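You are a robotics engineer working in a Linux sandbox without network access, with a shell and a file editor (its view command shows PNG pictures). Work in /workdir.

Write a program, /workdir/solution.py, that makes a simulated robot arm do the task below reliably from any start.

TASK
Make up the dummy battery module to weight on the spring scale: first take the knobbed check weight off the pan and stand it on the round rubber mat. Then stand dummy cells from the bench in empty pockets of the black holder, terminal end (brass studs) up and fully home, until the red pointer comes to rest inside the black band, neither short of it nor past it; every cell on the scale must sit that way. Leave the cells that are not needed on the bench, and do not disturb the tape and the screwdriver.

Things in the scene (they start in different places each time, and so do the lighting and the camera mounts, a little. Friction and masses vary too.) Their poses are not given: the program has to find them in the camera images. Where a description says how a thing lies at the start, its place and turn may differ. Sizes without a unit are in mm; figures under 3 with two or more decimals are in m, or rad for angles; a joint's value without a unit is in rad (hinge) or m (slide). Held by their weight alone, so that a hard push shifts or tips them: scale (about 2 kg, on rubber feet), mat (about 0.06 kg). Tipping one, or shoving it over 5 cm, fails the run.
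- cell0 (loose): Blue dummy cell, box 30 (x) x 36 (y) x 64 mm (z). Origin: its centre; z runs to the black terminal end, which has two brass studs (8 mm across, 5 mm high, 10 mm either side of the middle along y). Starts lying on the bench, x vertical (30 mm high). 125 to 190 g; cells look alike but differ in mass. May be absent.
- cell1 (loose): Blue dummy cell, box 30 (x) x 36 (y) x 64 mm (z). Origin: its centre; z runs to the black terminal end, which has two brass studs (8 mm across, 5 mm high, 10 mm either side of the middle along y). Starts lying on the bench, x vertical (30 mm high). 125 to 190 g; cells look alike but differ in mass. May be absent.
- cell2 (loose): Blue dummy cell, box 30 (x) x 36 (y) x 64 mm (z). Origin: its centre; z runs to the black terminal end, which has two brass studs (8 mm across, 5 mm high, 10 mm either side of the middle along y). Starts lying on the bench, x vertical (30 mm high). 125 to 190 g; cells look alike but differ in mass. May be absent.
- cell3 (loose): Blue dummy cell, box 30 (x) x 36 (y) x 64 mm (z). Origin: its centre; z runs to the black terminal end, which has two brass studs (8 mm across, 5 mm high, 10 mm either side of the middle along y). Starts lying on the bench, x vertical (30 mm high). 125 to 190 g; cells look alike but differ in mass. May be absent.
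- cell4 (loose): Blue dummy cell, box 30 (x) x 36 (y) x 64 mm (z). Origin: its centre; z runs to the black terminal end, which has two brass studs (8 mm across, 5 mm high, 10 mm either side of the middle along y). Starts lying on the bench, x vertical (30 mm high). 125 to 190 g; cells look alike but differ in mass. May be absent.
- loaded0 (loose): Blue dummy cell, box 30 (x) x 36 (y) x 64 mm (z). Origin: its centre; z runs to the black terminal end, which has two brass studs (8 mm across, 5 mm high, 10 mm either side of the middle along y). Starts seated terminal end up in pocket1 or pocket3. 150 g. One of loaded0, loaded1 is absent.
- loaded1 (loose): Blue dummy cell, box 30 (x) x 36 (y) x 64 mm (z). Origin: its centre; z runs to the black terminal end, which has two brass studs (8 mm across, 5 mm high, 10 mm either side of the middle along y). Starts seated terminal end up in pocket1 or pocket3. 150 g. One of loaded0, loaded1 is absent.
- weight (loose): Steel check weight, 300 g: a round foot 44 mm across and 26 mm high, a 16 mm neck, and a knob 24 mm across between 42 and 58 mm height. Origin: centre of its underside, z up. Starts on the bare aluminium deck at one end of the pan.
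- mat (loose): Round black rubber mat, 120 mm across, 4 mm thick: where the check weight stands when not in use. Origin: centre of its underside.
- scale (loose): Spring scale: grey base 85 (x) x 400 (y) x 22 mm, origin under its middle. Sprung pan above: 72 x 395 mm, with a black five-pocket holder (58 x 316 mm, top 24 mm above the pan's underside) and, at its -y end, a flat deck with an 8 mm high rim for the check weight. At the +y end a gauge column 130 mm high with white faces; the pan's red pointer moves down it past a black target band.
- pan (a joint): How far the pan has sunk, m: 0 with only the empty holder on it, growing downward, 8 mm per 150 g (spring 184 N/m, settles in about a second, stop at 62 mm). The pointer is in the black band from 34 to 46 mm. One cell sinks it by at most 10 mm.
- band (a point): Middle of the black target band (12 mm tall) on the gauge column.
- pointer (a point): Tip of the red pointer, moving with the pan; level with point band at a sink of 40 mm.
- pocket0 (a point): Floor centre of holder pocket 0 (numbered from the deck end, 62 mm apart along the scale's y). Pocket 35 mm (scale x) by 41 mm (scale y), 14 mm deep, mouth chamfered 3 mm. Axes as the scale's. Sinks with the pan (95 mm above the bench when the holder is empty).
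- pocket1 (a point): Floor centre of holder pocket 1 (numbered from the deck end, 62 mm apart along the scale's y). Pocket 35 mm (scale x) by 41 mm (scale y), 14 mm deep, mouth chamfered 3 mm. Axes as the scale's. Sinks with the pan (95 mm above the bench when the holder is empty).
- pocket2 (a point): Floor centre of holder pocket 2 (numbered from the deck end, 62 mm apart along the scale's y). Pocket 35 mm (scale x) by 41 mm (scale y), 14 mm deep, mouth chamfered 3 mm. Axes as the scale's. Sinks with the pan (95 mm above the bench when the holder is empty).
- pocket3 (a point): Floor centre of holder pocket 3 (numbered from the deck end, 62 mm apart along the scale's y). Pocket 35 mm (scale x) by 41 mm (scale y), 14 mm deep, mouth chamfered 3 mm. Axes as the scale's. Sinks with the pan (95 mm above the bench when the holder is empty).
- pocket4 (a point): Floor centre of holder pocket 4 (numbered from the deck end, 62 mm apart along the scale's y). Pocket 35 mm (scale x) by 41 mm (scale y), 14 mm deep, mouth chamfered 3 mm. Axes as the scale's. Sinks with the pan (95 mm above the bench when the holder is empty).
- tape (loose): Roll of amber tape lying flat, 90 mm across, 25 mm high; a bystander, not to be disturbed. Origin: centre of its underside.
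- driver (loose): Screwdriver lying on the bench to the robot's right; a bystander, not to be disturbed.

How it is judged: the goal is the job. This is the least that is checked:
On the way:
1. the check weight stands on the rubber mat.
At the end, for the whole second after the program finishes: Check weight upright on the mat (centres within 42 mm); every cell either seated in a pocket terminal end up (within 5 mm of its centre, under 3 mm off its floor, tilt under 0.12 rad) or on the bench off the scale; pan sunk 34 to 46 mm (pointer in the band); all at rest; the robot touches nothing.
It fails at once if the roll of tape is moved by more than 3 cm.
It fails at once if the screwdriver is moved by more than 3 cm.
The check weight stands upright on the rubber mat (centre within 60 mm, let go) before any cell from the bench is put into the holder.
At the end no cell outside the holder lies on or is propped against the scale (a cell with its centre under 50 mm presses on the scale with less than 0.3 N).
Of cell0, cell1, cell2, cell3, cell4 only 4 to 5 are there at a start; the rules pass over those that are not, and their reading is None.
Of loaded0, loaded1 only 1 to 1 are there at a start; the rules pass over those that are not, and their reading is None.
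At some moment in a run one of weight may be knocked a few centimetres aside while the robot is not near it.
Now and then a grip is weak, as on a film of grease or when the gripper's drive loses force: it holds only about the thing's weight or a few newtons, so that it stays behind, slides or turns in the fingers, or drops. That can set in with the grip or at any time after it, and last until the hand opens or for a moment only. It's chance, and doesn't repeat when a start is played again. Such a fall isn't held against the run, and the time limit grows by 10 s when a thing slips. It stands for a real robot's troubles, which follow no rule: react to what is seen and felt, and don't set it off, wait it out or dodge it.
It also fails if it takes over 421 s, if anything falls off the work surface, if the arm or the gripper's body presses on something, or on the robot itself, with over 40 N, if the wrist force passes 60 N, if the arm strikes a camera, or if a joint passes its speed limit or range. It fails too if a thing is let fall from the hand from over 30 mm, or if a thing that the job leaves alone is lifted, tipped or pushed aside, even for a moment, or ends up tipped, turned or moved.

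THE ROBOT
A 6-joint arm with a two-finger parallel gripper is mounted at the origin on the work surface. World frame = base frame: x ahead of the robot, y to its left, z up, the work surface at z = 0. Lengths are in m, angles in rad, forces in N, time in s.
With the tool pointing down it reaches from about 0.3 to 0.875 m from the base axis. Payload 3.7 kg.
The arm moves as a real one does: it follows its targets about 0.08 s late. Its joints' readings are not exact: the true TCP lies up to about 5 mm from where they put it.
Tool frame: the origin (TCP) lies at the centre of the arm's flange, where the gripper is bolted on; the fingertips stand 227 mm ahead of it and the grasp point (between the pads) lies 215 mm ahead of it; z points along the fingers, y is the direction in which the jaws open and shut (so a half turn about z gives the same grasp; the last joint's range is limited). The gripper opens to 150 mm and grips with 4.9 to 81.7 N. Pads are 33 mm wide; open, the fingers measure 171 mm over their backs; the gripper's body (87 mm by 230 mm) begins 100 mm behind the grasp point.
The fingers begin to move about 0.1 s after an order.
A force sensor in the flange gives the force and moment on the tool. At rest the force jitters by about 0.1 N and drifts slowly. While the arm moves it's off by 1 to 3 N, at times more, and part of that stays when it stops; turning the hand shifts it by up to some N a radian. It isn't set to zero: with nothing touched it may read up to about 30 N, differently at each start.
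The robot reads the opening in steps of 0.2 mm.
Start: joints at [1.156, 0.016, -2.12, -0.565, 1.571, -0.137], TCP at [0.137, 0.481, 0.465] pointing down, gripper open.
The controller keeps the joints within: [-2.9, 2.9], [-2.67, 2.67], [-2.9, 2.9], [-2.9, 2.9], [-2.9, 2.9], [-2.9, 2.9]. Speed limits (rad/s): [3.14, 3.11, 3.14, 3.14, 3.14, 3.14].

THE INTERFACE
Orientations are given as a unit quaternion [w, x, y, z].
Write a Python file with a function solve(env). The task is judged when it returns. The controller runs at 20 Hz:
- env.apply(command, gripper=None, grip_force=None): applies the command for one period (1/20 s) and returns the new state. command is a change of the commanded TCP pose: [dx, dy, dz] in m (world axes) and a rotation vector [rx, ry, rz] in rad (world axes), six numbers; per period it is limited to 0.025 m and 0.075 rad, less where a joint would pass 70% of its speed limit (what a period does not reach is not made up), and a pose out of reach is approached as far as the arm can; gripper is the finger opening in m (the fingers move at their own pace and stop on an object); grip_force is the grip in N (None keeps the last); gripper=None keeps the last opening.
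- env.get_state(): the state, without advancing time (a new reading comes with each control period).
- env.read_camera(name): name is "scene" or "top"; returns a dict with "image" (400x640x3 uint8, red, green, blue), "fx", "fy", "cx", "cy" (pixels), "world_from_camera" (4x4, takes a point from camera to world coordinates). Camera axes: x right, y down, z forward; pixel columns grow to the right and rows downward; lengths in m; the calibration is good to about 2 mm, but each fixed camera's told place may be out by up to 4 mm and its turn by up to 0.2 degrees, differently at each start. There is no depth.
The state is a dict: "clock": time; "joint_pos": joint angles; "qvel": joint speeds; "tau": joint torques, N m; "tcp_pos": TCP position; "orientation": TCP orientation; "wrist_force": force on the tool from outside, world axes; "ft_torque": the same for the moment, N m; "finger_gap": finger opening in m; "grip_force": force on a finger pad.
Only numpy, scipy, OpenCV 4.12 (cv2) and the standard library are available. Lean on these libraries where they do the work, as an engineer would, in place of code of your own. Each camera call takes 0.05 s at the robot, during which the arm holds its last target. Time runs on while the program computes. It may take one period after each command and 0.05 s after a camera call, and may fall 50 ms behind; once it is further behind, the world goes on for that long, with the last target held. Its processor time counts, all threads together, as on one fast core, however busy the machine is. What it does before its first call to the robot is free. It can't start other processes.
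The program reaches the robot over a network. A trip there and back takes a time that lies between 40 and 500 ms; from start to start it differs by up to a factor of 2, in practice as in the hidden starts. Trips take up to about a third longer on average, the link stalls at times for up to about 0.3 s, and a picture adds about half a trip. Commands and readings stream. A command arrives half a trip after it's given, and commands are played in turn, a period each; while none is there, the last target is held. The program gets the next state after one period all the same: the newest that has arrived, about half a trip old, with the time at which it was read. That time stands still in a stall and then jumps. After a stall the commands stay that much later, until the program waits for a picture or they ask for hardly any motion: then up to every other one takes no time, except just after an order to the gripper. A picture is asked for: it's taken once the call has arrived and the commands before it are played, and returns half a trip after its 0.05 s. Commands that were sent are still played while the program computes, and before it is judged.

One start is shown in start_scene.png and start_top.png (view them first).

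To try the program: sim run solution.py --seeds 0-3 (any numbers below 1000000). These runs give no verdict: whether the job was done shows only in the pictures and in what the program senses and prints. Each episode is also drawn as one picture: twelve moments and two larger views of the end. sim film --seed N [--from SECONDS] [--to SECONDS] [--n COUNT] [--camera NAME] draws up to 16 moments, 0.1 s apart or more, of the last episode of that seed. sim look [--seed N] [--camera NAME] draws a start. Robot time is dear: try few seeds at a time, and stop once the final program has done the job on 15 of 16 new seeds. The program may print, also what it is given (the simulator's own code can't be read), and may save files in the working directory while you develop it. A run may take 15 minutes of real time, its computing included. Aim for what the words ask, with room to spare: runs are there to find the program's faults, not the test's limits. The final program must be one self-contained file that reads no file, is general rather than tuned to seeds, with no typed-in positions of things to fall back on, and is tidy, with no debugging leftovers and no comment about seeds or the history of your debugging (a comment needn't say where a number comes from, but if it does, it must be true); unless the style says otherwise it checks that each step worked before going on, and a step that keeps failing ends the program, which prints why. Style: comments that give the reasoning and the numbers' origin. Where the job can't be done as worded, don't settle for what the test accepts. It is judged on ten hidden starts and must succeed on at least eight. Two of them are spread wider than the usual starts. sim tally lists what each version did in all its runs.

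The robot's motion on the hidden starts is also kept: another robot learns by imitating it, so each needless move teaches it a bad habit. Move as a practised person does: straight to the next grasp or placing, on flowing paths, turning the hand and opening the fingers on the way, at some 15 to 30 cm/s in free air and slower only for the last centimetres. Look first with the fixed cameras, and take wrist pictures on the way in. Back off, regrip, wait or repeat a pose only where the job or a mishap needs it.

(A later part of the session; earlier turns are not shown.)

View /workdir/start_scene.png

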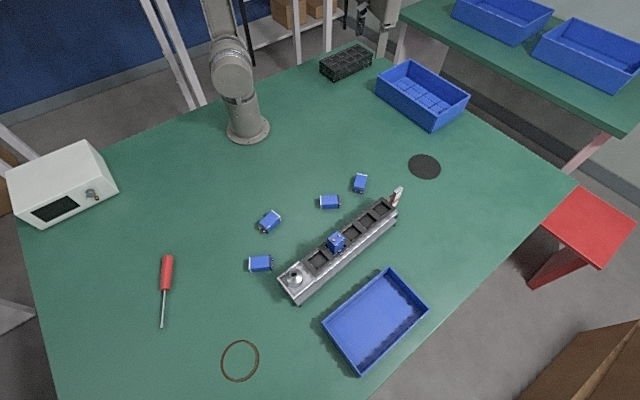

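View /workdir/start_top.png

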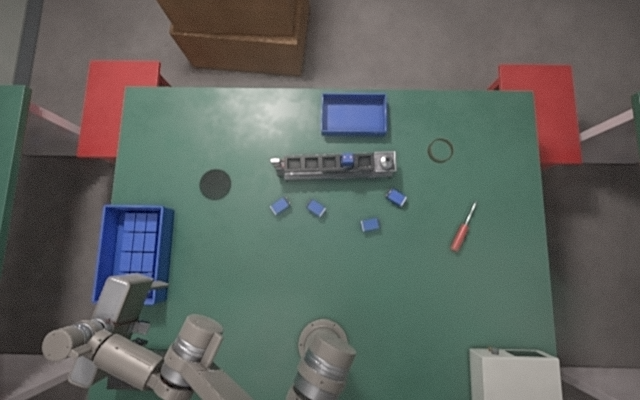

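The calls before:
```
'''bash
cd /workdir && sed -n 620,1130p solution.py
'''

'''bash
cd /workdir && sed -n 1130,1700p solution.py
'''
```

```text

def search_weight(views, centre, reach, on_deck=False):
    """(score, place) of the best match for a standing check weight near `centre`.

    Off the deck, the first picture is taken away, and the mat's rim with it.
    On the deck, steel on aluminium shows faintly, so the contrast is raised.
    """
    images = [2.5 * shading(view) if on_deck else shading(view) - view.first for view in views]
    for span, step in ((reach, 0.003), (0.003, 0.001)):
        spots = centre + grid(*[np.arange(-span, span + step / 2, step)] * 2, [0])
        scores = np.mean([weight_edges(view, image, spots) for view, image in zip(views, images)], 0)
        centre = spots[scores.argmax()]
    return scores.max(), centre


WEIGHT_SEEN = 0.40  # in both views, the weight scores over 0.5 and its surroundings under 0.3


# ================================ The arm ================================

TOOL_AXES = np.array([[0.0, -1, 0], [0, 0, -1], [1, 0, 0]])  # the tool's axes in the last link


def arm_points(joints):
    """Shoulder, elbow, joint 4 and wrist in the arm's plane, that plane's normal, and the hand."""
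    q = np.moveaxis(np.asarray(joints), -1, 0)
    swing = turn("z", q[0])
    points = [swing @ (0, 0, SHOULDER_Z)]
    for lean, length in ((q[1], UPPER_ARM), (q[1] - q[2], FOREARM), (q[1] - q[2] + q[3], WRIST_LINK)):
        link = swing @ turn("y", lean)
        points.append(points[-1] + length * link[..., 2])
    tool = link @ turn("z", q[4]) @ turn("y", -q[5]) @ TOOL_AXES
    side = swing[..., 1]
    grasp = points[-1] + SIDE_OFFSET * side + (FLANGE + GRASP_POINT) * tool[..., 2]
    return points, side, pose(grasp, tool)


def joints_for(hand):
    """Joint angles, elbow up as at the start; NaN where the arm cannot take the pose."""
    wrist = hand[..., :3, 3] - (FLANGE + GRASP_POINT) * hand[..., :3, 2]
    with np.errstate(invalid="ignore"):
        reach = np.sqrt(wrist[..., 0] ** 2 + wrist[..., 1] ** 2 - SIDE_OFFSET ** 2)
        swing = np.arctan2(wrist[..., 1], wrist[..., 0]) - np.arctan2(SIDE_OFFSET, np.nan_to_num(reach))
        rest = turn("z", -swing) @ hand[..., :3, :3] @ TOOL_AXES.T
        lean = np.arctan2(rest[..., 2, 1], -rest[..., 0, 1])
        out = reach - WRIST_LINK * np.sin(lean)
        up = wrist[..., 2] - SHOULDER_Z - WRIST_LINK * np.cos(lean)
        bend = np.arccos((out ** 2 + up ** 2 - UPPER_ARM ** 2 - FOREARM ** 2) / (2 * UPPER_ARM * FOREARM))
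        shoulder = np.arctan2(out, up) - np.arctan2(FOREARM * np.sin(bend), UPPER_ARM + FOREARM * np.cos(bend))
        joints = np.stack([swing, shoulder, -bend, lean - shoulder - bend,
                           np.arccos(rest[..., 1, 1].clip(-1, 1)),
                           -np.arctan2(rest[..., 1, 2], rest[..., 1, 0])], -1)
    # Joint 4's housing must stay off the base column; each is some 55 mm in radius.
    allowed = ((joints > JOINT_LOW) & (joints < JOINT_HIGH)).all(-1) & (out > 0.125)
    return np.where(allowed[..., None], joints, np.nan)


def pointing(heading, lean=0.0):
    """The hand pointing down, its fingertips then swung by `lean` towards `heading`."""
    return turn("z", heading) @ turn("y", -lean) @ turn("x", np.pi)


BALL = np.vstack([CORNERS / np.sqrt(3), np.eye(3), -np.eye(3)])


def arm_solids(joints):
    """Convex solids round the links, sized from the pictures."""
    (shoulder, elbow, fourth, wrist), side, hand = arm_points(joints)
    wrist = wrist + SIDE_OFFSET * side
    links = [([shoulder - 0.03 * side, shoulder + 0.1 * side, elbow - 0.03 * side, elbow + 0.1 * side], 0.07),
             ([elbow - 0.04 * side, fourth - 0.04 * side, fourth + SIDE_OFFSET * side], 0.055),
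             ([fourth + SIDE_OFFSET * side, wrist], 0.045),
             ([wrist - 0.07 * hand[:3, 2], wrist + FLANGE * hand[:3, 2]], 0.04)]
    return [np.vstack([end + BALL * radius for end in ends]) for ends, radius in links]


def body_points():
    """Points on the gripper's body.  In the pictures it is 64 mm thick and starts
    110 mm back; only its middle, with the finger slides and a module on the -x
    side, fills the stated 87 mm and starts 100 mm back."""
    points = []
    for y in np.linspace(-0.115, 0.115, 15):
        back = np.interp(abs(y), (0.045, 0.115), (-0.057, -0.032))
        front = np.interp(abs(y), (0.070, 0.115), (-0.100, -0.110))
        across, along = np.linspace(back, 0.032, 5), np.linspace(-GRASP_POINT, front, 5)
        points += [grid(across, [y], [front]), grid((back, 0.032), [y], along[:-1])]
        if abs(y) > 0.11:
            points.append(grid(across[1:-1], [y], along[:-1]))
    return np.vstack(points)


BODY_POINTS = body_points()
FINGER_POINTS = grid(np.linspace(-PAD_HALF, PAD_HALF, 4), (-FINGER_THICK, -1e-6, 1e-6, FINGER_THICK),
                     (FINGERTIP, 0.002, -0.01, -0.025, -0.045, -0.07))
CELL_POINTS = grid((-1, 0, 1), (-1, 0, 1), (-1, -0.5, 0, 0.5, 1)) * CELL
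BENCH = (pose((0, 0, -1.0)), np.array([5.0, 5.0, 1.0]))


def finger_points(gap):
    return FINGER_POINTS + np.outer(np.sign(FINGER_POINTS[:, 1]), (0, gap / 2, 0))


def obstacle(frame, corners):
    """A box given by its corners in a frame, as (pose of its centre, half sizes)."""
    return frame @ pose(corners.mean(0)), np.ptp(corners, axis=0) / 2


def distance(points, obstacles, radius=0.0):
    """For each row of points, the least distance from balls at them to any obstacle, up to 50 mm."""
    least = np.full(len(points), 0.05)
    low, high = points.min(1) - radius - 0.05, points.max(1) + radius + 0.05
    for frame, half in obstacles:
        extent = np.abs(frame[:3, :3]) @ half
        near = ((low < frame[:3, 3] + extent) & (high > frame[:3, 3] - extent)).all(1)
        if near.any():
            beyond = np.abs(local(frame, points[near])) - half
            apart = np.linalg.norm(beyond.clip(0), axis=-1) + beyond.max(-1).clip(None, 0)
            least[near] = np.minimum(least[near], apart.min(1) - radius)
    return least


def slack(hands, gap, obstacles, load=None):
    """Room to spare at each hand pose, beyond what errors of aim may use up; -1 if out of reach."""
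    joints = joints_for(hands)
    if np.isnan(joints).any():
        return np.full(len(hands), -1.0)
    obstacles = obstacles + [BENCH]
    (_, _, fourth, wrist), side, _ = arm_points(joints)
    balls = np.stack([fourth - 0.04 * side, fourth] +
                     [fourth + (wrist - fourth) * along + SIDE_OFFSET * side for along in (0, 0.33, 0.67, 1)], 1)
    rooms = [distance(place(hands, finger_points(gap)), obstacles) - 0.003,
             distance(place(hands, BODY_POINTS), obstacles) - 0.009,
             distance(balls, obstacles, 0.05) - 0.010]
    if load is not None:
        rooms.append(distance(place(hands, load), obstacles) + 0.001)
    return np.min(rooms, 0)


def timed_path(start, legs):
    """Hand poses, one a period, through (pose, speed) legs with the corners rounded; or None."""
    joints, times = [joints_for(start)[None]], [np.zeros(1)]
    share = np.linspace(0, 1, 21)[:, None]
    for goal, speed in legs:
        ends = joints_for(np.array([start, goal]))
        if np.isnan(ends).any():
            return None
        # The hand turns as the joints would turn it, which is the way round that
        # keeps the last joint in range.  The grasp point goes straight, or as
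        # nearly straight as the other joints' ranges allow.
        swept = arm_points(ends[0] + share * (ends[1] - ends[0]))[2]
        line = start[:3, 3] + share * (goal[:3, 3] - start[:3, 3])
        for bow in (0.0, 0.5, 1.0):
            hands = pose(line + bow * (swept[:, :3, 3] - line), swept[:, :3, :3])
            leg = joints_for(hands)
            if not np.isnan(leg).any():
                break
        else:
            return None
        turns = Rotation.from_matrix(hands[:, :3, :3])
        flange = hands[:, :3, 3] - GRASP_POINT * hands[:, :3, 2]
        # The controller clips at 0.5 m/s, 1.5 rad/s and 2.2 rad/s a joint, and
        # does not make up what it clips; these rates stay well under that.
        needs = np.max([np.linalg.norm(np.diff(hands[:, :3, 3], axis=0), axis=1) / speed,
                        np.linalg.norm(np.diff(flange, axis=0), axis=1) / 0.36,
                        (turns[1:] * turns[:-1].inv()).magnitude() / 1.15,
                        np.abs(np.diff(leg, axis=0)).max(1) / 1.5], 0)
        joints.append(leg[1:])
        times.append(times[-1][-1] + np.cumsum(needs + 1e-6))
        start = goal
    joints, times = np.vstack(joints), np.concatenate(times)
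    # Averaging over 0.4 s eases the start and the stop, and rounds the corners.
    ticks = np.arange(-3, np.ceil(times[-1] / PERIOD) + 5) * PERIOD
    track = np.stack([np.interp(ticks, times, column) for column in joints.T], 1)
    window = np.hanning(11)[1:-1]
    return arm_points(ndimage.convolve1d(track, window / window.sum(), axis=0, mode="nearest"))[2]


def route(start, goal, gap, obstacles, leave=None, arrive=None, load=None, last=SLOW, via=None):
    """The lowest clear path that sets off along `leave`, passes the pose `via` and comes
    in from `arrive`; or None."""
    for rise in (0.0, 0.03, 0.06, 0.10, 0.15):
        legs = []
        if leave is not None:
            legs.append((shifted(start, leave + rise * UP), NEAR))
        elif rise:
            legs.append((shifted(start, rise * UP), FAST))
        if via is not None:
            legs.append((shifted(via, rise * UP), FAST))
        if arrive is None:
            legs.append((goal, FAST))
        else:
            above = arrive + rise * UP
            legs += [(shifted(goal, above), FAST),
                     (shifted(goal, above * 0.015 / np.linalg.norm(above)), NEAR), (goal, last)]
        path = timed_path(start, legs)
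        if path is None:
            continue
        probes = path[np.r_[0:len(path) - 1:2, -1]]
        room = slack(probes, gap, obstacles, load)
        # Things are close at the two ends; away from them 12 mm more is asked for.
        wanted = np.min([min(room[end], 0) - 0.001
                         + 0.2 * (np.linalg.norm(probes[:, :3, 3] - probes[end, :3, 3], axis=1) - 0.05).clip(0)
                         for end in (0, -1)], 0)
        if room.min() > -0.5 and (room >= wanted.clip(None, 0.012)).all():
            return path
    return None


class Robot:
    """Streams poses to the controller and keeps track of the one last commanded."""

    def __init__(self, env):
        self.env = env
        self.state = env.get_state()
        self.hand = self.read_hand()
        self.opening = self.state["finger_gap"]
        self.width = None  # of the thing held

    def read_hand(self):
        return arm_points(self.state["joint_pos"])[2]

    def step(self, hand, **gripper):
        def flange(frame):
            return frame[:3, 3] - GRASP_POINT * frame[:3, 2]

        spin = Rotation.from_matrix(hand[:3, :3] @ self.hand[:3, :3].T).as_rotvec()
        self.state = self.env.apply(np.r_[flange(hand) - flange(self.hand), spin], **gripper)
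        self.hand = hand

    def wait(self, periods):
        for _ in range(periods):
            self.step(self.hand)

    def holding(self):
        return self.width is not None and self.state["finger_gap"] > self.width / 2

    def follow(self, path, opening=None, landing=False):
        """Play a path, setting the fingers on the way.  Stops if the load is lost or the
        hand meets something, which at the end of a `landing` is no mishap."""
        if path is None:
            raise Mishap("there is no clear way for the arm")
        forces = [self.state["wrist_force"]]
        for i, hand in enumerate(path):
            if i == 0 and opening is not None:
                self.opening = opening
                self.step(hand, gripper=opening)
            else:
                self.step(hand)
            if self.width is not None and not self.holding():
                self.brake(path[i:])
                raise Mishap("the load slipped from the fingers")
            # The sensor wanders by a few newtons as the arm moves and turns,
            # so it is compared with its own readings of a second before.
            forces.append(self.state["wrist_force"])
            if np.linalg.norm(forces[-1] - np.median(forces[-25:][:10], axis=0)) > 15:
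                if landing and np.linalg.norm(hand[:3, 3] - path[-1, :3, 3]) < 0.012:
                    return
                for earlier in path[max(i - 15, 0):i][::-1]:
                    self.step(earlier)
                raise Mishap("the hand met something")

    def brake(self, path):
        """Come to rest within the next two periods' worth of a path."""
        joints = joints_for(path[:3])
        for along in np.cumsum([0.8, 0.6, 0.4, 0.2]):
            self.step(arm_points([np.interp(along, range(len(joints)), column) for column in joints.T])[2])

    def grip(self, width):
        """Close the fingers, and check that they have stopped on something `width` across."""
        self.step(self.hand, gripper=0.0, grip_force=GRIP_FORCE)
        gaps = {}
        for _ in range(60):
            self.wait(1)
            gaps[self.state["clock"]] = gap = self.state["finger_gap"]  # a stalled link repeats itself
            recent = list(gaps.values())[-3:]
            if gap < self.opening - 0.003 and len(recent) == 3 and np.ptp(recent) < 0.0005:
                break
        if abs(gap - width) > 0.0035:
            self.release(self.opening)
            raise Mishap(f"the fingers closed to {gap * 1000:.0f} mm, not {width * 1000:.0f} mm")
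        self.width = gap

    def release(self, opening):
        self.step(self.hand, gripper=opening)
        self.opening, self.width = opening, None
        for _ in range(40):
            if self.state["finger_gap"] > opening - 0.004:
                return
            self.wait(1)
        raise GiveUp("the fingers do not open")

    def look(self):
        """Both pictures, once the arm, which runs 0.08 s late, has come to rest."""
        self.wait(2)
        shots = [self.env.read_camera(name) for name in ("top", "scene")]
        self.state = self.env.get_state()
        # Should the controller have clipped a step, carry on from where the arm is.
        if np.abs(self.read_hand() - self.hand).max() > 0.006 and np.abs(self.state["qvel"]).max() < 0.01:
            self.hand = self.read_hand()
        return shots


# ============================ What is where ============================

class Scene:
    """The bench as last seen."""

    def __init__(self, robot):
        self.robot = robot
        shots = robot.look()
        views = [View(shot) for shot in shots]
        bare = bare_bench(views[0])
        grey = np.float32(~bare & (views[0].blue < 30))
        self.mat = find_mat(views[0], grey)
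        self.scale, self.anchor = find_scale(views, grey)
        self.sink = START_SINK
        self.seated = {self.anchor: np.zeros(2)}  # pocket: the cell's offset in it, in the order filled
        self.loose = []
        self.bins = [self.find_bins(view) for view in views]
        self.first = [shading(view) for view in views]

        # The two cameras disagree by up to 10 mm.  Each is moved so that it sees
        # the scale at their mean, which makes them agree where it matters.
        self.corrections = [np.eye(4)] * 2
        seen = [fit_scale(view, self.scale, self.anchor) for view in self.views(shots)]
        self.scale = pose(np.mean(seen, 0)[:3, 3], Rotation.from_matrix(np.array(seen)[:, :3, :3]).mean().as_matrix())
        self.corrections = [self.scale @ np.linalg.inv(frame) for frame in seen]

        views = self.views(shots)
        self.mat = fit_mat(views, self.mat)
        self.bare = bare
        self.bench = np.zeros(bare.shape, np.uint8)
        cv2.fillConvexPoly(self.bench, cv2.convexHull(max(blobs(bare), key=len).astype(np.int32)), 1)
        self.bench = cv2.erode(self.bench, disc(3)) > 0
        # Where fallen things are looked for: not in the bins, nor where the first picture showed only the arm.
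        self.area = self.bench & ~views[0].hidden & ~grown(views[0].bins > 25, 2)
        self.loose = find_cells(views, self.cells(), self.area, untouched=True)
        self.area |= views[0].outline([place(self.scale, COLUMN)] + views[0].pan, 6)
        self.fixtures = self.find_fixtures(views[0])
        self.locate_weight(views)

    def find_bins(self, view):
        """The blue of patches too large to be cells: three together cover under 2000 pixels."""
        blue = (view.blue > 25) & ~view.outline([place(self.scale, part) for part in scale_parts(START_SINK)])
        own = view.outline([place(in_pocket(self.scale, self.anchor, START_SINK), CORNERS * CELL)], 2)
        mask = np.zeros_like(blue)
        for patch in blobs(blue & ~own, 2000):
            mask[patch[:, 1], patch[:, 0]] = True
        image = np.where(grown(mask, 4), view.blue, 0)
        return cv2.inpaint(image, np.uint8(own & grown(mask, 4)), 2, cv2.INPAINT_NS)

    def find_fixtures(self, top):
        """Obstacles round the bins and the small things that are to be left alone."""
        known = [place(self.scale, part) for part in scale_parts(self.sink) + [COLUMN]]
        known += [place(cell, CORNERS * CELL) for cell in self.cells()]
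        known.append(ring(MAT_RADIUS, 0, 24) + self.mat)
        bins = (top.bins > 25) & self.bench
        # The screwdriver's shaft and the tape's wall are thin and only dim the green.
        dimmed = top.green < 0.72 * cv2.morphologyEx(top.green, cv2.MORPH_CLOSE, disc(5))
        things = (~self.bare | dimmed) & self.bench & ~(top.outline(known, 4) | top.hidden | grown(bins, 4))
        fixtures = []
        # The tape is 25 mm high and the screwdriver about as thick; the bins' height is a generous guess.
        for mask, height in ((things, 0.032), (bins, 0.11)):
            for patch in blobs(mask, 25):
                centre, size, angle = cv2.minAreaRect(np.float32(top.on_level(patch, 0.01)[:, :2]))
                half = np.r_[size, height] / 2
                fixtures.append((pose((*centre, half[2]), turn("z", np.radians(angle))), half))
        return fixtures

    def views(self, shots):
        """The pictures, with what the arm hides marked; a loaded hand is drawn, not marked."""
        state = self.robot.state
        solids = arm_solids(state["joint_pos"])
        if not self.robot.holding():
            solids += [place(self.robot.read_hand(), part) for part in hand_parts(state["finger_gap"])]
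        views = [View(shot, correction) for shot, correction in zip(shots, self.corrections)]
        for view, bins, first in zip(views, self.bins, self.first):
            view.bins, view.first, view.hidden = bins, first, view.outline(solids, 4)
            view.pan = [place(self.scale, part) for part in scale_parts(self.sink)[1:]]
        return views

    def look(self):
        return self.views(self.robot.look())

    def seated_cells(self):
        return [in_pocket(self.scale, pocket, self.sink, offset) for pocket, offset in self.seated.items()]

    def cells(self):
        return self.seated_cells() + self.loose

    def obstacles(self, without=None, weight=True):
        """Everything that the arm must keep off, as boxes, less the cell `without`."""
        boxes = [obstacle(self.scale, part) for part in scale_parts(self.sink) + [COLUMN]]
        boxes.append((pose(self.mat / (1, 1, 2)), np.array([0.055, 0.055, MAT_TOP / 2])))
        boxes += [obstacle(cell, WITH_STUDS) for cell in self.cells() if cell is not without]
        if weight:
            boxes += [obstacle(self.weight, part) for part in WEIGHT_PARTS]
        return boxes + self.fixtures

    def holder_top(self):
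        return POCKET_FLOOR + POCKET_DEPTH - self.sink

    def off_scale(self, cell):
        """The gap between a cell and the scale's footprint."""
        footprint = obstacle(self.scale, box((-0.0425, -0.236, 0), (0.0425, 0.215, 0.3)))
        return distance(place(cell, CELL_POINTS)[None], [footprint])[0]

    def weight_on_mat(self):
        """Upright, with its foot (22 mm in radius) wholly on the mat (60 mm) and 3 mm to spare."""
        return self.weight[2, 2] > 0.99 and np.linalg.norm(self.weight[:3, 3] - self.mat) < 0.035

    def check_weight(self, views):
        """Look for the weight where it was left.  False if the arm hides too much to tell."""
        clear = [view for view in views if view.shows(place(self.weight, WEIGHT_PARTS[0]))]
        # One camera can confirm that it has stayed; finding it elsewhere takes both.
        for reach in (0.006, 0.072)[:len(clear)]:
            score, spot = search_weight(clear, self.weight[:3, 3], reach, self.weight[2, 3] > 0.02)
            if score > WEIGHT_SEEN:
                self.weight = pose(spot)
                return True
        if len(clear) == 2:
            raise Mishap("the check weight is not where it was left")
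        return False

    def locate_weight(self, views):
        """Find the weight: on the deck, on the mat, or wherever it may have fallen."""
        top = views[0]
        places = [(self.mat, 0.072)]
        cells = top.outline([place(cell, CORNERS * CELL) for cell in self.cells()], 3)
        # The weight covers 120 pixels or more of bench that was bare at the start.
        for patch in blobs(self.bare & ~bare_bench(top) & self.area & ~cells & ~top.hidden, 50):
            places.append((top.on_level(patch.mean(0), 0.02) * (1, 1, 0), 0.024))
        score, spot = max((search_weight(views, *where) for where in places), key=lambda match: match[0])
        if score < WEIGHT_SEEN and self.weight_on_pan():
            # The deck's rim leaves it some 12 mm of play each way.
            score, spot = search_weight(views, place(self.scale, (0, DECK_Y, DECK_Z - self.sink)), 0.012, True)
        if score < WEIGHT_SEEN:
            raise Mishap("the check weight is not to be seen standing anywhere")
        self.weight = pose(spot)

    def weight_on_pan(self):
        """Whether the pan has sunk further than its cells explain; the weight adds 16 mm."""
        return self.sink > CELL_SINK * sum(cell[2, 3] > ON_BENCH for cell in self.cells()) + 0.008

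    def stayed_behind(self, views, kind, where):
        """Whether a thing that slipped from the fingers is still `where` it was gripped."""
        self.read_pan(views)
        if kind == "weight":
            return (where[2, 3] > 0.02) == self.weight_on_pan() and self.check_weight(views)
        clear = [view for view in views if view.shows(place(where, CELL_POINTS))]
        if not clear or where[2, 3] > ON_BENCH:
            return False
        misfit, cell = fit_loose_cell(clear, where, self.cells(), True)
        if misfit > GOOD_FIT or np.linalg.norm(cell[:3, 3] - where[:3, 3]) > 0.015:
            return False
        self.loose.append(cell)
        return True

    def read_pan(self, views, free=(), bumped=False):
        """Measure the pan's sink on the seated cells, and where in their pockets the
        `free` ones stand.  Returns the misfit.

        Against a pan pressed to known heights, the reading is good to about 0.5 mm.
        That relies on the scale having stayed put, unless it may have been `bumped`.
        """
        def offsets(x):
            moves = dict(zip(free, x[3:].reshape(-1, 2)))
            return {pocket: offset + moves.get(pocket, 0) for pocket, offset in self.seated.items()}

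        def model(x):
            return [in_pocket(self.scale, pocket, self.sink + x[0], offset + x[1:3])
                    for pocket, offset in offsets(x).items()], ()

        # x: the sink, a shift of the whole scale, then the free cells' offsets.
        shift = 0.01 if bumped else 0.00015
        spread = np.r_[np.inf, shift, shift, np.full(2 * len(free), 0.005)]
        steps = np.r_[0.002, np.full(len(spread) - 1, 0.001)]
        x, misfit = fit_cells(views, model, steps, self.loose, spread)
        self.seated, self.sink = offsets(x), self.sink + x[0]
        if bumped and np.hypot(*x[1:3]) > 0.0015:  # less than that is noise
            self.scale = self.scale @ flat_pose(*x[1:3], 0)
        return misfit

    def survey(self, views):
        """Take stock afresh; only the cell that was seated at the start is relied on."""
        order, self.seated, self.loose = list(self.seated), {self.anchor: np.zeros(2)}, []

        def anchor_misfit(sink):
            cell = in_pocket(self.scale, self.anchor, sink)
            span = np.vstack([place(in_pocket(self.scale, self.anchor, end), CORNERS * CELL) for end in (0, 0.062)])
            return sum(np.sum(blue_misfit(view, view.window(span, 3), [cell]) ** 2) for view in views)

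        self.sink = min(np.arange(0.004, 0.06, 0.003), key=anchor_misfit)
        # A pocket is taken as filled, for now, if both cameras see blue all over
        # where the top of a cell in it would be.
        lid = grid((-0.01, 0.01), (-0.012, 0, 0.012), [CELL[2]])
        for pocket in order + [pocket for pocket in range(5) if pocket not in order]:
            points = place(in_pocket(self.scale, pocket, self.sink), lid)
            if min(np.sort(view.sample(view.blue - view.bins, points))[1] for view in views) > 22:
                self.seated.setdefault(pocket, np.zeros(2))
        self.read_pan(views, list(self.seated)[1:])
        views = self.views([view.shot for view in views])  # with the pan at its new height
        for pocket in list(self.seated)[1:]:
            if not self.is_seated(views, pocket):
                del self.seated[pocket]
        self.loose = find_cells(views, self.cells(), self.area)
        # A cell against the scale and the seated ones overlap in the picture, so
        # each is fitted again with the others in place.
        for bumped in (False, True, False):
            self.read_pan(views, list(self.seated)[1:], bumped)
            for i, cell in enumerate(self.loose):
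```

```text
            for i, cell in enumerate(self.loose):
                if self.off_scale(cell) < 0.02:
                    others = [other for other in self.cells() if other is not cell]
                    self.loose[i] = fit_loose_cell(views, cell, others, lies_flat(cell))[1]
        self.locate_weight(views)

    def is_seated(self, views, pocket):
        """Whether the cell in a pocket is upright, inside its walls and down on its floor.

        A cell caught on the rim stands 11 mm too high or leans by 0.3 rad.
        """
        index = list(self.seated).index(pocket)
        others = self.cells()
        cell = others.pop(index)

        def model(x):
            return [cell @ pose(x[:3], Rotation.from_rotvec((*x[3:], 0)).as_matrix())], ()

        x, misfit = fit_cells(views, model, (0.001, 0.001, 0.002, 0.04, 0.04), others)
        return (misfit < FAIR_FIT and np.abs(self.seated[pocket] + x[:2]).max() < 0.005
                and abs(x[2]) < 0.005 and np.hypot(*x[3:]) < 0.13)

    def held_cell(self, views, grip):
        """The pose of the cell in the hand, as the cameras see it.

        The pads fix its two other angles, but it can have slid or swung between them.
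        """
        hand = self.robot.read_hand()
        in_hand = np.linalg.inv(grip)
        parts = hand_parts(self.robot.state["finger_gap"])

        def model(x):
            # x: how far out the hand is (3), then the cell's slide (2) and swing between the pads.
            true_hand = hand @ pose(x[:3])
            cell = true_hand @ pose((x[3], 0, x[4]), turn("y", x[5])) @ in_hand
            beside = [cell[:3, 3] + side * 0.023 * hand[:3, 1] for side in (1, -1)]
            return [cell], list(zip([place(true_hand, part) for part in parts], beside + [hand[:3, 3] + UP * 0.3]))

        def attempt(start, slide, swing):
            spread = np.array([0.004, 0.004, 0.004, slide, slide, swing])
            steps = (0.001, 0.001, 0.001, 0.001, 0.001, 0.04)
            x, misfit = fit_cells(views, lambda x: model(start + x), steps, self.cells(), spread, rounds=9)
            return misfit, start + x

        best = attempt(np.zeros(6), 0.005, 0.05)
        if best[0] > GOOD_FIT or abs(best[1][5]) > 0.06:
            slipped = min((attempt(np.r_[0, 0, 0, -drop * hand[2, 0], -drop * hand[2, 2], swing], 0.02, 1.0)
                           for drop in (0, 0.015) for swing in (-0.5, 0, 0.5)), key=lambda fit: fit[0])
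            # The freer fit is always a little closer; it must be clearly so.
            best = min(best, attempt(slipped[1], 0.02, 1.0), key=lambda fit: fit[0] * (1 if fit is best else 1.05))
        misfit, x = best
        if misfit > FAIR_FIT:
            raise Mishap("the cell in the hand cannot be made out")
        # A swing under 0.05 rad is within the noise, and harmless in a shallow
        # pocket; only the cell's place is then taken from the fit.
        cell = model(x)[0][0]
        return pose(cell[:3, 3], (hand @ in_hand)[:3, :3]) if abs(x[5]) < 0.05 else cell


# =============================== Planning ===============================

TIP_CLEARANCE = 0.0065   # fingertips over the bench: the arm may be 5 mm out
RIM_CLEARANCE = 0.010    # over the holder: the grip's place along the cell is out as well
HOVER = 0.018            # the cell's foot over the holder while it is being measured
APPROACH = 0.07 * UP     # the straight stretch before a grasp and after it
SPARE = 0.010            # how much wider than a cell the fingers open to let it go
# Leans of the hand at the pocket, best first.  Under 25 degrees it hides the cell
# from above; beyond 55 the wrist folds too far or nears the bench.
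LEANS = np.radians([45, 49, 41, 52, 55, 36, 30, 25])


def grip_on(rotation, supports, along=0.0):
    """The hand's pose in a cell's frame: `along` its length from its middle, then backed off
    between the pads' planes until the fingertips clear each (pose of the cell, level) support."""
    grip = pose(WITH_STUDS.mean(0) + along * UP, rotation)
    for thing, level in supports:
        short = level - place(thing @ grip, finger_points(0.04))[:, 2].min()
        way = thing[2, :3] - rotation[:, 1] * (thing[2, :3] @ rotation[:, 1])
        grip[:3, 3] += max(short, 0) * way / max(way @ way, 0.25)
    return grip


def width_in(grip):
    return np.ptp(WITH_STUDS, axis=0)[np.abs(grip[:3, 1]).argmax()]


class Planner:
    """Chooses grips, pockets and places on the bench."""

    def __init__(self, scene):
        self.scene = scene

    def support(self, cell):
        """The lowest that the fingertips may go beside this cell."""
        lowest = place(cell, CORNERS * CELL)[:, 2].min()
        over_holder = lowest > 0.02 and abs(local(self.scene.scale, cell[:3, 3])[1]) < 0.18
        return cell, max(lowest, self.scene.holder_top() * over_holder) + TIP_CLEARANCE

    def opening_for(self, cell, grip, obstacles):
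        """The widest opening that leaves as much room outside the fingers as inside; or None."""
        hands = np.array([shifted(cell @ grip, UP * z) for z in (0, 0.02, 0.05)])
        for room in (0.012, 0.009, 0.007, 0.005):
            opening = width_in(grip) + 2 * room
            beside = [thing for thing in obstacles if thing[0][2, 3] + thing[1].max() > cell[2, 3]
                      and thing[1][2] > MAT_TOP and thing[0][2, 3] > cell[2, 3] - 0.025]
            if distance(place(hands, finger_points(opening)), beside).min() > room - 0.002:
                return opening if slack(hands, opening, obstacles).min() > 0 else None
        return None

    def outward(self):
        """The pockets' frame turned, if need be, so that its x runs away from the robot."""
        scale = self.scene.scale
        return np.eye(4) if scale[:3, 0] @ scale[:3, 3] > 0 else HALF_TURN

    def seat_poses(self, pocket, flip, grip):
        """The hand over a pocket, home in it, and drawn back clear of the cameras' view.

        Home is where the pan will come to rest under the cell, so that it does
        not bounce when the fingers open.  The pan is so soft that a few mm of
        error there make under a newton.
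        """
        home = in_pocket(self.scene.scale, pocket, self.scene.sink + CELL_SINK) @ flip @ grip
        return (shifted(home, UP * (CELL_SINK + POCKET_DEPTH + HOVER)), home,
                shifted(home, -0.10 * home[:3, 2] + 0.01 * UP))

    def can_seat(self, pocket, flip, grip, obstacles):
        hover, home, away = self.seat_poses(pocket, flip, grip)
        # The pan and all on it give way under the cell, so they are passed at their present height.
        hands = np.array([hover, shifted(home, UP * CELL_SINK), away])
        return not np.isnan(joints_for(home)).any() and slack(hands, width_in(grip) + SPARE, obstacles).min() > 0

    def seatings(self, cell, obstacles):
        """Yield (grip, opening, pocket, flip): the ways to take this cell straight to a pocket."""
        scene = self.scene
        pockets = sorted((pocket for pocket in range(5) if pocket not in scene.seated),
                         key=lambda pocket: self.pocket_cost(pocket, cell))
        for lean, flip in itertools.product(LEANS, (np.eye(4), HALF_TURN)):
            rotation = (flip @ self.outward())[:3, :3].T @ pointing(0, lean)
            if cell[2, :3] @ rotation[:, 2] > -0.4:  # the hand would not point downwards
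                continue
            grip = grip_on(rotation, [self.support(cell), (STANDING, POCKET_DEPTH + RIM_CLEARANCE)])
            opening = self.opening_for(cell, grip, obstacles)
            if opening is not None:
                yield from ((grip, opening, pocket, flip) for pocket in pockets
                            if self.can_seat(pocket, flip, grip, obstacles))

    def pocket_cost(self, pocket, cell):
        """Near this cell is good; near one still to be picked, it would be in the hand's way."""
        spot = in_pocket(self.scene.scale, pocket, 0)[:2, 3]
        crowding = sum(max(0.22 - np.linalg.norm(place(other, (0, 0, 0.08))[:2] - spot), 0)
                       for other in self.scene.loose if other is not cell)
        return np.linalg.norm(cell[:2, 3] - spot) + 5 * crowding

    def rests(self, near, obstacles):
        """Yield free poses on the bench, nearest first, at a comfortable reach and
        turned so that the hand can lean over them as it must to seat the cell."""
        options = []
        for radius, bearing in itertools.product((0.40, 0.44, 0.48, 0.52), np.arange(-0.8, 0.81, 0.1)):
            spot = flat_pose(0, 0, bearing) @ pose((radius, 0, 0))
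            for heading, rest in ((np.pi / 2, ON_BROAD_FACE), (-np.pi / 2, ON_BROAD_FACE), (0, STANDING)):
                for flip in (np.eye(4), HALF_TURN):
                    target = spot @ flat_pose(0, 0, heading) @ rest @ flip
                    # The second term is 0 for no turn and 0.08 for a half turn.
                    cost = (np.linalg.norm(target[:2, 3] - near[:2, 3])
                            + 0.02 * (3 - np.sum(target[:3, :3] * near[:3, :3])))
                    options.append((cost, target))
        options.sort(key=lambda option: option[0])
        targets = np.array([target for _, target in options])
        return targets[distance(place(targets, CELL_POINTS), obstacles) > 0.035]

    def regrips(self, cell, obstacles, to_seat=True):
        """Yield (grip, opening, rest): the ways to move this cell to a better place on the bench."""
        # A cell hard up against something is taken near one end or, if no finger
        # fits beside it, end to end on its studs.
        for axes, along in (((1, 0), 0.0), ((1, 0), 0.022), ((1, 0), -0.024), ((2,), 0.0)):
            rotations = []
            for axis, sign, angle in itertools.product(axes, (1, -1), np.radians(np.arange(0, 360, 15))):
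                jaw, ahead = sign * np.eye(3)[axis], np.eye(3)[axis - 1]
                rotation = np.c_[np.cross(jaw, ahead), jaw, ahead] @ turn("y", angle)
                if (cell[2, :3] @ rotation[:, 2] < -0.5
                        and self.opening_for(cell, grip_on(rotation, [self.support(cell)], along), obstacles)):
                    rotations.append(rotation)
            if rotations:
                yield from self.moves(cell, rotations, along, obstacles, to_seat)

    def moves(self, cell, rotations, along, obstacles, to_seat):
        """Yield (grip, opening, rest) for the hand turned to the cell in one of these ways."""
        for rest in self.rests(cell, obstacles):
            usable = [rotation for rotation in rotations if rest[2, :3] @ rotation[:, 2] < -0.5
                      and not np.isnan(joints_for(rest @ pose(rotation=rotation))).any()]
            if not usable or (to_seat and next(self.seatings(rest, obstacles), None) is None):
                continue
            for rotation in sorted(usable, key=lambda rotation: max(cell[2, :3] @ rotation[:, 2],
                                                                    rest[2, :3] @ rotation[:, 2])):
                grip = grip_on(rotation, [self.support(cell), self.support(rest)], along)
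                opening = self.opening_for(cell, grip, obstacles)
                if opening and self.opening_for(rest, grip, obstacles):
                    yield grip, opening, rest


# ================================ The job ================================

class Job:
    def __init__(self, env):
        self.robot = Robot(env)
        self.scene = Scene(self.robot)
        self.planner = Planner(self.scene)
        self.in_hand = None     # ("cell" or "weight", the hand's pose in its frame)
        self.taken_from = None  # the pose at which that thing was gripped
        self.enough = ENOUGH
        self.weight_checked = True

    def run(self):
        failures, lost_track = 0, False
        for _ in range(40):
            try:
                if lost_track:
                    self.recover()
                    lost_track = False
                if not self.next_step():
                    return
                failures = 0
            except Mishap as mishap:
                print(f"Mishap: {mishap}.")
                failures, lost_track = failures + 1, True
                if failures == 5:
                    raise GiveUp(f"five tries in a row failed, the last because {mishap}") from None
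        raise GiveUp("the job is making no progress")

    def next_step(self):
        """Do whatever is most pressing; False once nothing is left to do."""
        scene = self.scene
        on_pan = [cell for cell in scene.loose if cell[2, 3] > ON_BENCH and scene.off_scale(cell) < 0.003]
        propped = [cell for cell in scene.loose if scene.off_scale(cell) < 0.003 and not lies_flat(cell)]
        if on_pan:
            if not (scene.weight_on_mat() and self.seat_one_of(on_pan) or self.move_one_of(on_pan, False)):
                raise GiveUp("a fallen cell lies on the scale where the hand cannot take it")
        elif not scene.weight_on_mat():
            self.move_weight()
        elif propped:
            if not self.move_one_of(propped, False):
                raise GiveUp("a fallen cell leans on the scale where the hand cannot take it")
        elif scene.sink < self.enough and len(scene.seated) < 5 and scene.loose:
            # Cells near the scale go first, before seated ones get in the hand's way.
            cells = sorted(scene.loose, key=lambda cell: abs(local(scene.scale, cell[:3, 3])[0]))
            # If one must be moved first and there are cells to spare, the most hemmed in are left.
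            spare = max(len(cells) + len(scene.seated) - 5, 0)
            if not (self.seat_one_of(cells) or self.move_one_of(cells[spare:] + cells[:spare], True)):
                raise GiveUp("none of the cells left on the bench can be grasped")
        elif scene.sink < BAND[0]:
            raise GiveUp("the pointer is short of the band, and no cell or no pocket is left")
        elif scene.sink > BAND[1] - 0.0004:
            self.unseat()
        elif not self.weight_checked:
            self.stand_back()
            self.weight_checked = scene.check_weight(scene.look())
        else:
            return False
        return True

    # ---- The check weight

    def move_weight(self):
        robot, scene = self.robot, self.scene
        goal = pose(scene.mat)
        obstacles = scene.obstacles(weight=False)
        # The pads cover the whole knob, and their tips stay 8 mm above the foot.
        # The opening allows for the weight having been knocked since it was seen.
        for opening, twist in itertools.product((0.08, 0.06, 0.04), (0, 0.8, -0.8, 1.57, -1.57)):
            take, put = (pose(thing[:3, 3] + 0.046 * UP, pointing(np.arctan2(thing[1, 3], thing[0, 3]) + twist))
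                         for thing in (scene.weight, goal))
            grip = np.linalg.inv(scene.weight) @ take
            if slack(np.array([take, put]), opening, obstacles).min() < 0:
                continue
            reach = route(robot.hand, take, opening, scene.obstacles(), arrive=APPROACH)
            carry = self.lowering(take, put, KNOB_WIDTH, obstacles, self.load("weight", grip),
                                  self.beside_scale(take) if scene.weight[2, 3] > 0.02 else None)
            if reach is not None and carry is not None:
                break
        else:
            raise GiveUp("the check weight stands where the hand cannot take it")
        robot.follow(reach, opening)
        robot.grip(KNOB_WIDTH)
        self.in_hand, self.taken_from = ("weight", grip), scene.weight
        robot.follow(carry, landing=True)
        self.let_go(KNOB_WIDTH + 0.024)
        if scene.weight[2, 3] > 0.02:
            scene.sink -= 0.300 * SINK_PER_KG
        scene.weight = goal
        robot.follow(timed_path(robot.hand, [(shifted(robot.hand, 0.04 * UP), NEAR),
                                             (shifted(robot.hand, 0.10 * UP), FAST)]))
        views = scene.look()
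        self.weight_checked = scene.check_weight(views)
        if not self.weight_checked:
            raise Mishap("the arm hides the check weight")
        scene.read_pan(views)

    def beside_scale(self, hand):
        """A pose off the side of the scale that the mat is on: the weight is carried
        along there, not over the holder and its cell."""
        scale = self.scene.scale
        mat, here = local(scale, self.scene.mat), local(scale, hand[:3, 3])
        spot = (0.09 * np.sign(mat[0]), here[1] + 0.08 * np.sign(mat[1] - here[1]), here[2] + APPROACH[2])
        return pose(place(scale, spot), hand[:3, :3])

    # ---- Cells

    @staticmethod
    def load(kind, grip):
        return local(grip, CELL_POINTS if kind == "cell" else np.vstack(WEIGHT_PARTS))

    @staticmethod
    def lowering(start, put, width, obstacles, load, via=None):
        """A path that lifts a load clear and sets it down.

        It ends 1.5 mm high.  Pressing home costs some 25 N a mm, and over the
        network the force is felt too late to stop on it.
        """
        return route(start, shifted(put, 0.0015 * UP), width, obstacles, APPROACH, APPROACH, load, via=via)

    def let_go(self, opening):
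        self.robot.release(opening)
        self.in_hand = None

    def take_cell(self, cell, grip, opening, reach):
        self.robot.follow(reach, opening)
        self.robot.grip(width_in(grip))
        self.in_hand, self.taken_from = ("cell", grip), cell
        if cell[2, 3] > ON_BENCH:
            self.scene.sink -= CELL_SINK
        self.scene.loose = [other for other in self.scene.loose if other is not cell]

    def reach_for(self, cell, grip, opening):
        obstacles = self.scene.obstacles()
        down_low = self.robot.hand[2, 3] < 0.07  # the fingers are still round a cell just set down
        return route(self.robot.hand, cell @ grip, opening, obstacles, 0.04 * UP if down_low else None, APPROACH)

    def seat_one_of(self, cells):
        """Take the first of these cells that can go straight to a pocket, and seat it."""
        scene, planner = self.scene, self.planner
        for cell in cells:
            obstacles = scene.obstacles(without=cell)
            for grip, opening, pocket, flip in itertools.islice(planner.seatings(cell, obstacles), 8):
                hover = planner.seat_poses(pocket, flip, grip)[0]
                from_the_near_side = (scene.scale @ planner.outward())[:3, :3] @ (-0.05, 0, 0.02)
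                carry = route(cell @ grip, hover, width_in(grip), obstacles, APPROACH, from_the_near_side,
                              self.load("cell", grip), last=NEAR)
                reach = None if carry is None else self.reach_for(cell, grip, opening)
                if reach is not None:
                    self.take_cell(cell, grip, opening, reach)
                    self.robot.follow(carry)
                    self.seat(pocket, flip)
                    return True
        return False

    def seat(self, pocket, flip):
        """From just above a pocket: measure the held cell, stand it in, and read the scale."""
        robot, scene, planner = self.robot, self.scene, self.planner
        for _ in range(3):
            views = scene.look()
            if not robot.holding():
                raise Mishap("the cell slipped from the fingers")
            # Taken against the commanded pose, the grip has all errors of arm and cameras in it.
            grip = np.linalg.inv(scene.held_cell(views, self.in_hand[1])) @ robot.hand
            self.in_hand = ("cell", grip)
            hover, home, away = planner.seat_poses(pocket, flip, grip)
            # A fingertip that reaches the holder first only leaves the cell that much to drop.
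            raised = pose(0.004 * UP) @ grip
            if not planner.can_seat(pocket, flip, raised, scene.obstacles()):
                raise Mishap("the cell has shifted too far in the fingers to be seated")
            if np.abs(hover - robot.hand)[:3, :3].max() < 0.04 and np.abs(hover - robot.hand)[:3, 3].max() < 0.015:
                break
            robot.follow(timed_path(robot.hand, [(hover, NEAR)]))
        else:
            raise Mishap("the cell keeps shifting in the fingers")
        robot.follow(timed_path(robot.hand, [(shifted(hover, -0.007 * UP), 0.08), (home, SLOW)]))
        self.let_go(width_in(grip) + SPARE)
        robot.follow(timed_path(robot.hand, [(shifted(home, -0.04 * home[:3, 2]), NEAR), (away, FAST)]))

        before = scene.sink
        scene.seated[pocket], scene.sink = np.zeros(2), before + CELL_SINK
        views = scene.look()
        misfit = scene.read_pan(views, [pocket])
        # One cell sinks the pan by 6.7 to 10.1 mm.
        if misfit > FAIR_FIT or abs(scene.sink - before - CELL_SINK) > 0.0035 or not scene.is_seated(views, pocket):
            raise Mishap(f"the cell does not look seated in pocket {pocket}")
        print(f"Pocket {pocket} filled; the pan has sunk {scene.sink * 1000:.1f} mm.")
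        self.weight_checked = scene.check_weight(views)

    def move_one_of(self, cells, to_seat):
        """Move one of these cells to a free place on the bench, from which it can be seated if `to_seat`."""
        for cell in cells:
            obstacles = self.scene.obstacles(without=cell)
            for grip, opening, rest in itertools.islice(self.planner.regrips(cell, obstacles, to_seat), 6):
                carry = self.lowering(cell @ grip, rest @ grip, width_in(grip), obstacles, self.load("cell", grip))
                reach = None if carry is None else self.reach_for(cell, grip, opening)
                if reach is not None:
                    print("Moving a cell to a clearer place on the bench.")
                    self.take_cell(cell, grip, opening, reach)
                    self.robot.follow(carry, landing=True)
                    self.let_go(width_in(grip) + 2 * SPARE)
                    self.scene.loose.append(rest)
                    if not lies_flat(cell):  # its pose was less sure, and it may have pressed on the pan
                        self.recover()
                    return True
        return False

    def unseat(self):
        """At or past the band's far edge: the last cell goes back on the bench.

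        That raises the pan by 10.1 mm at most, which leaves it inside the band.
        """
        scene = self.scene
        self.enough = BAND[0] + 0.0005
        scene.loose.append(scene.seated_cells()[-1])
        scene.seated.popitem()
        if not self.move_one_of(scene.loose[-1:], False):
            raise GiveUp("the pointer is past the band, and the last cell cannot be taken out")

    # ---- After a mishap

    def recover(self):
        """Put down what is still held, get out of the cameras' way, and take stock."""
        robot = self.robot
        robot.wait(6)  # for the fingers' reading to catch up
        if robot.holding():
            self.put_down()
        lost, self.in_hand, robot.width = self.in_hand, None, None
        # A load that never left its place can be seen from here, which saves the trip aside.
        if lost and self.scene.stayed_behind(self.scene.look(), lost[0], self.taken_from):
            return
        self.stand_back()
        self.scene.survey(self.scene.look())
        self.weight_checked = True

    def put_down(self):
        robot, scene = self.robot, self.scene
        kind, grip = self.in_hand
        obstacles, load = scene.obstacles(weight=kind == "cell"), self.load(kind, grip)
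        if kind == "cell":
            rests = self.planner.rests(robot.hand @ np.linalg.inv(grip), obstacles)
        else:
            rests = [pose(scene.mat, (robot.hand @ np.linalg.inv(grip))[:3, :3])]
        # The grip was measured with the cameras' error of height in it, and the
        # fingertips may now reach past the cell: a drop of a few mm is allowed for.
        for drop, rest in itertools.product((0.003, 0.010, 0.018), rests):
            put = shifted(rest @ grip, drop * UP)
            if put[2, 2] < -0.4 and slack(put[None], robot.width + 2 * SPARE, obstacles)[0] > 0.002:
                path = self.lowering(robot.hand, put, robot.width, obstacles, load)
                if path is not None:
                    robot.follow(path, landing=True)
                    self.let_go(robot.width + 2 * SPARE)
                    return
        raise GiveUp(f"there is nowhere to put the {kind} down")

    def stand_back(self):
        """Swing to the nearer side, where the arm hides none of the work from either camera."""
        robot = self.robot
        low = robot.hand[2, 3] < 0.2
        side = 1 if robot.hand[1, 3] > 0 else -1
        for bearing in (1.15 * side, -1.15 * side):
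            aside = flat_pose(0, 0, bearing) @ pose((0.45, 0, 0.25), pointing(0))
            if np.abs(aside - robot.hand).max() < 0.01:
                return
            path = route(robot.hand, aside, robot.state["finger_gap"], self.scene.obstacles(),
                         APPROACH if low else None)
            if path is not None:
                break
        robot.follow(path)


def solve(env):
    try:
        job = Job(env)
        job.run()
    except (GiveUp, Mishap) as reason:
        print(f"Stopped: {reason}.")
        return
    print(f"Done: the check weight is on the mat, and {len(job.scene.seated)} cells "
          f"sink the pan {job.scene.sink * 1000:.1f} mm (band: 34 to 46 mm).")
```

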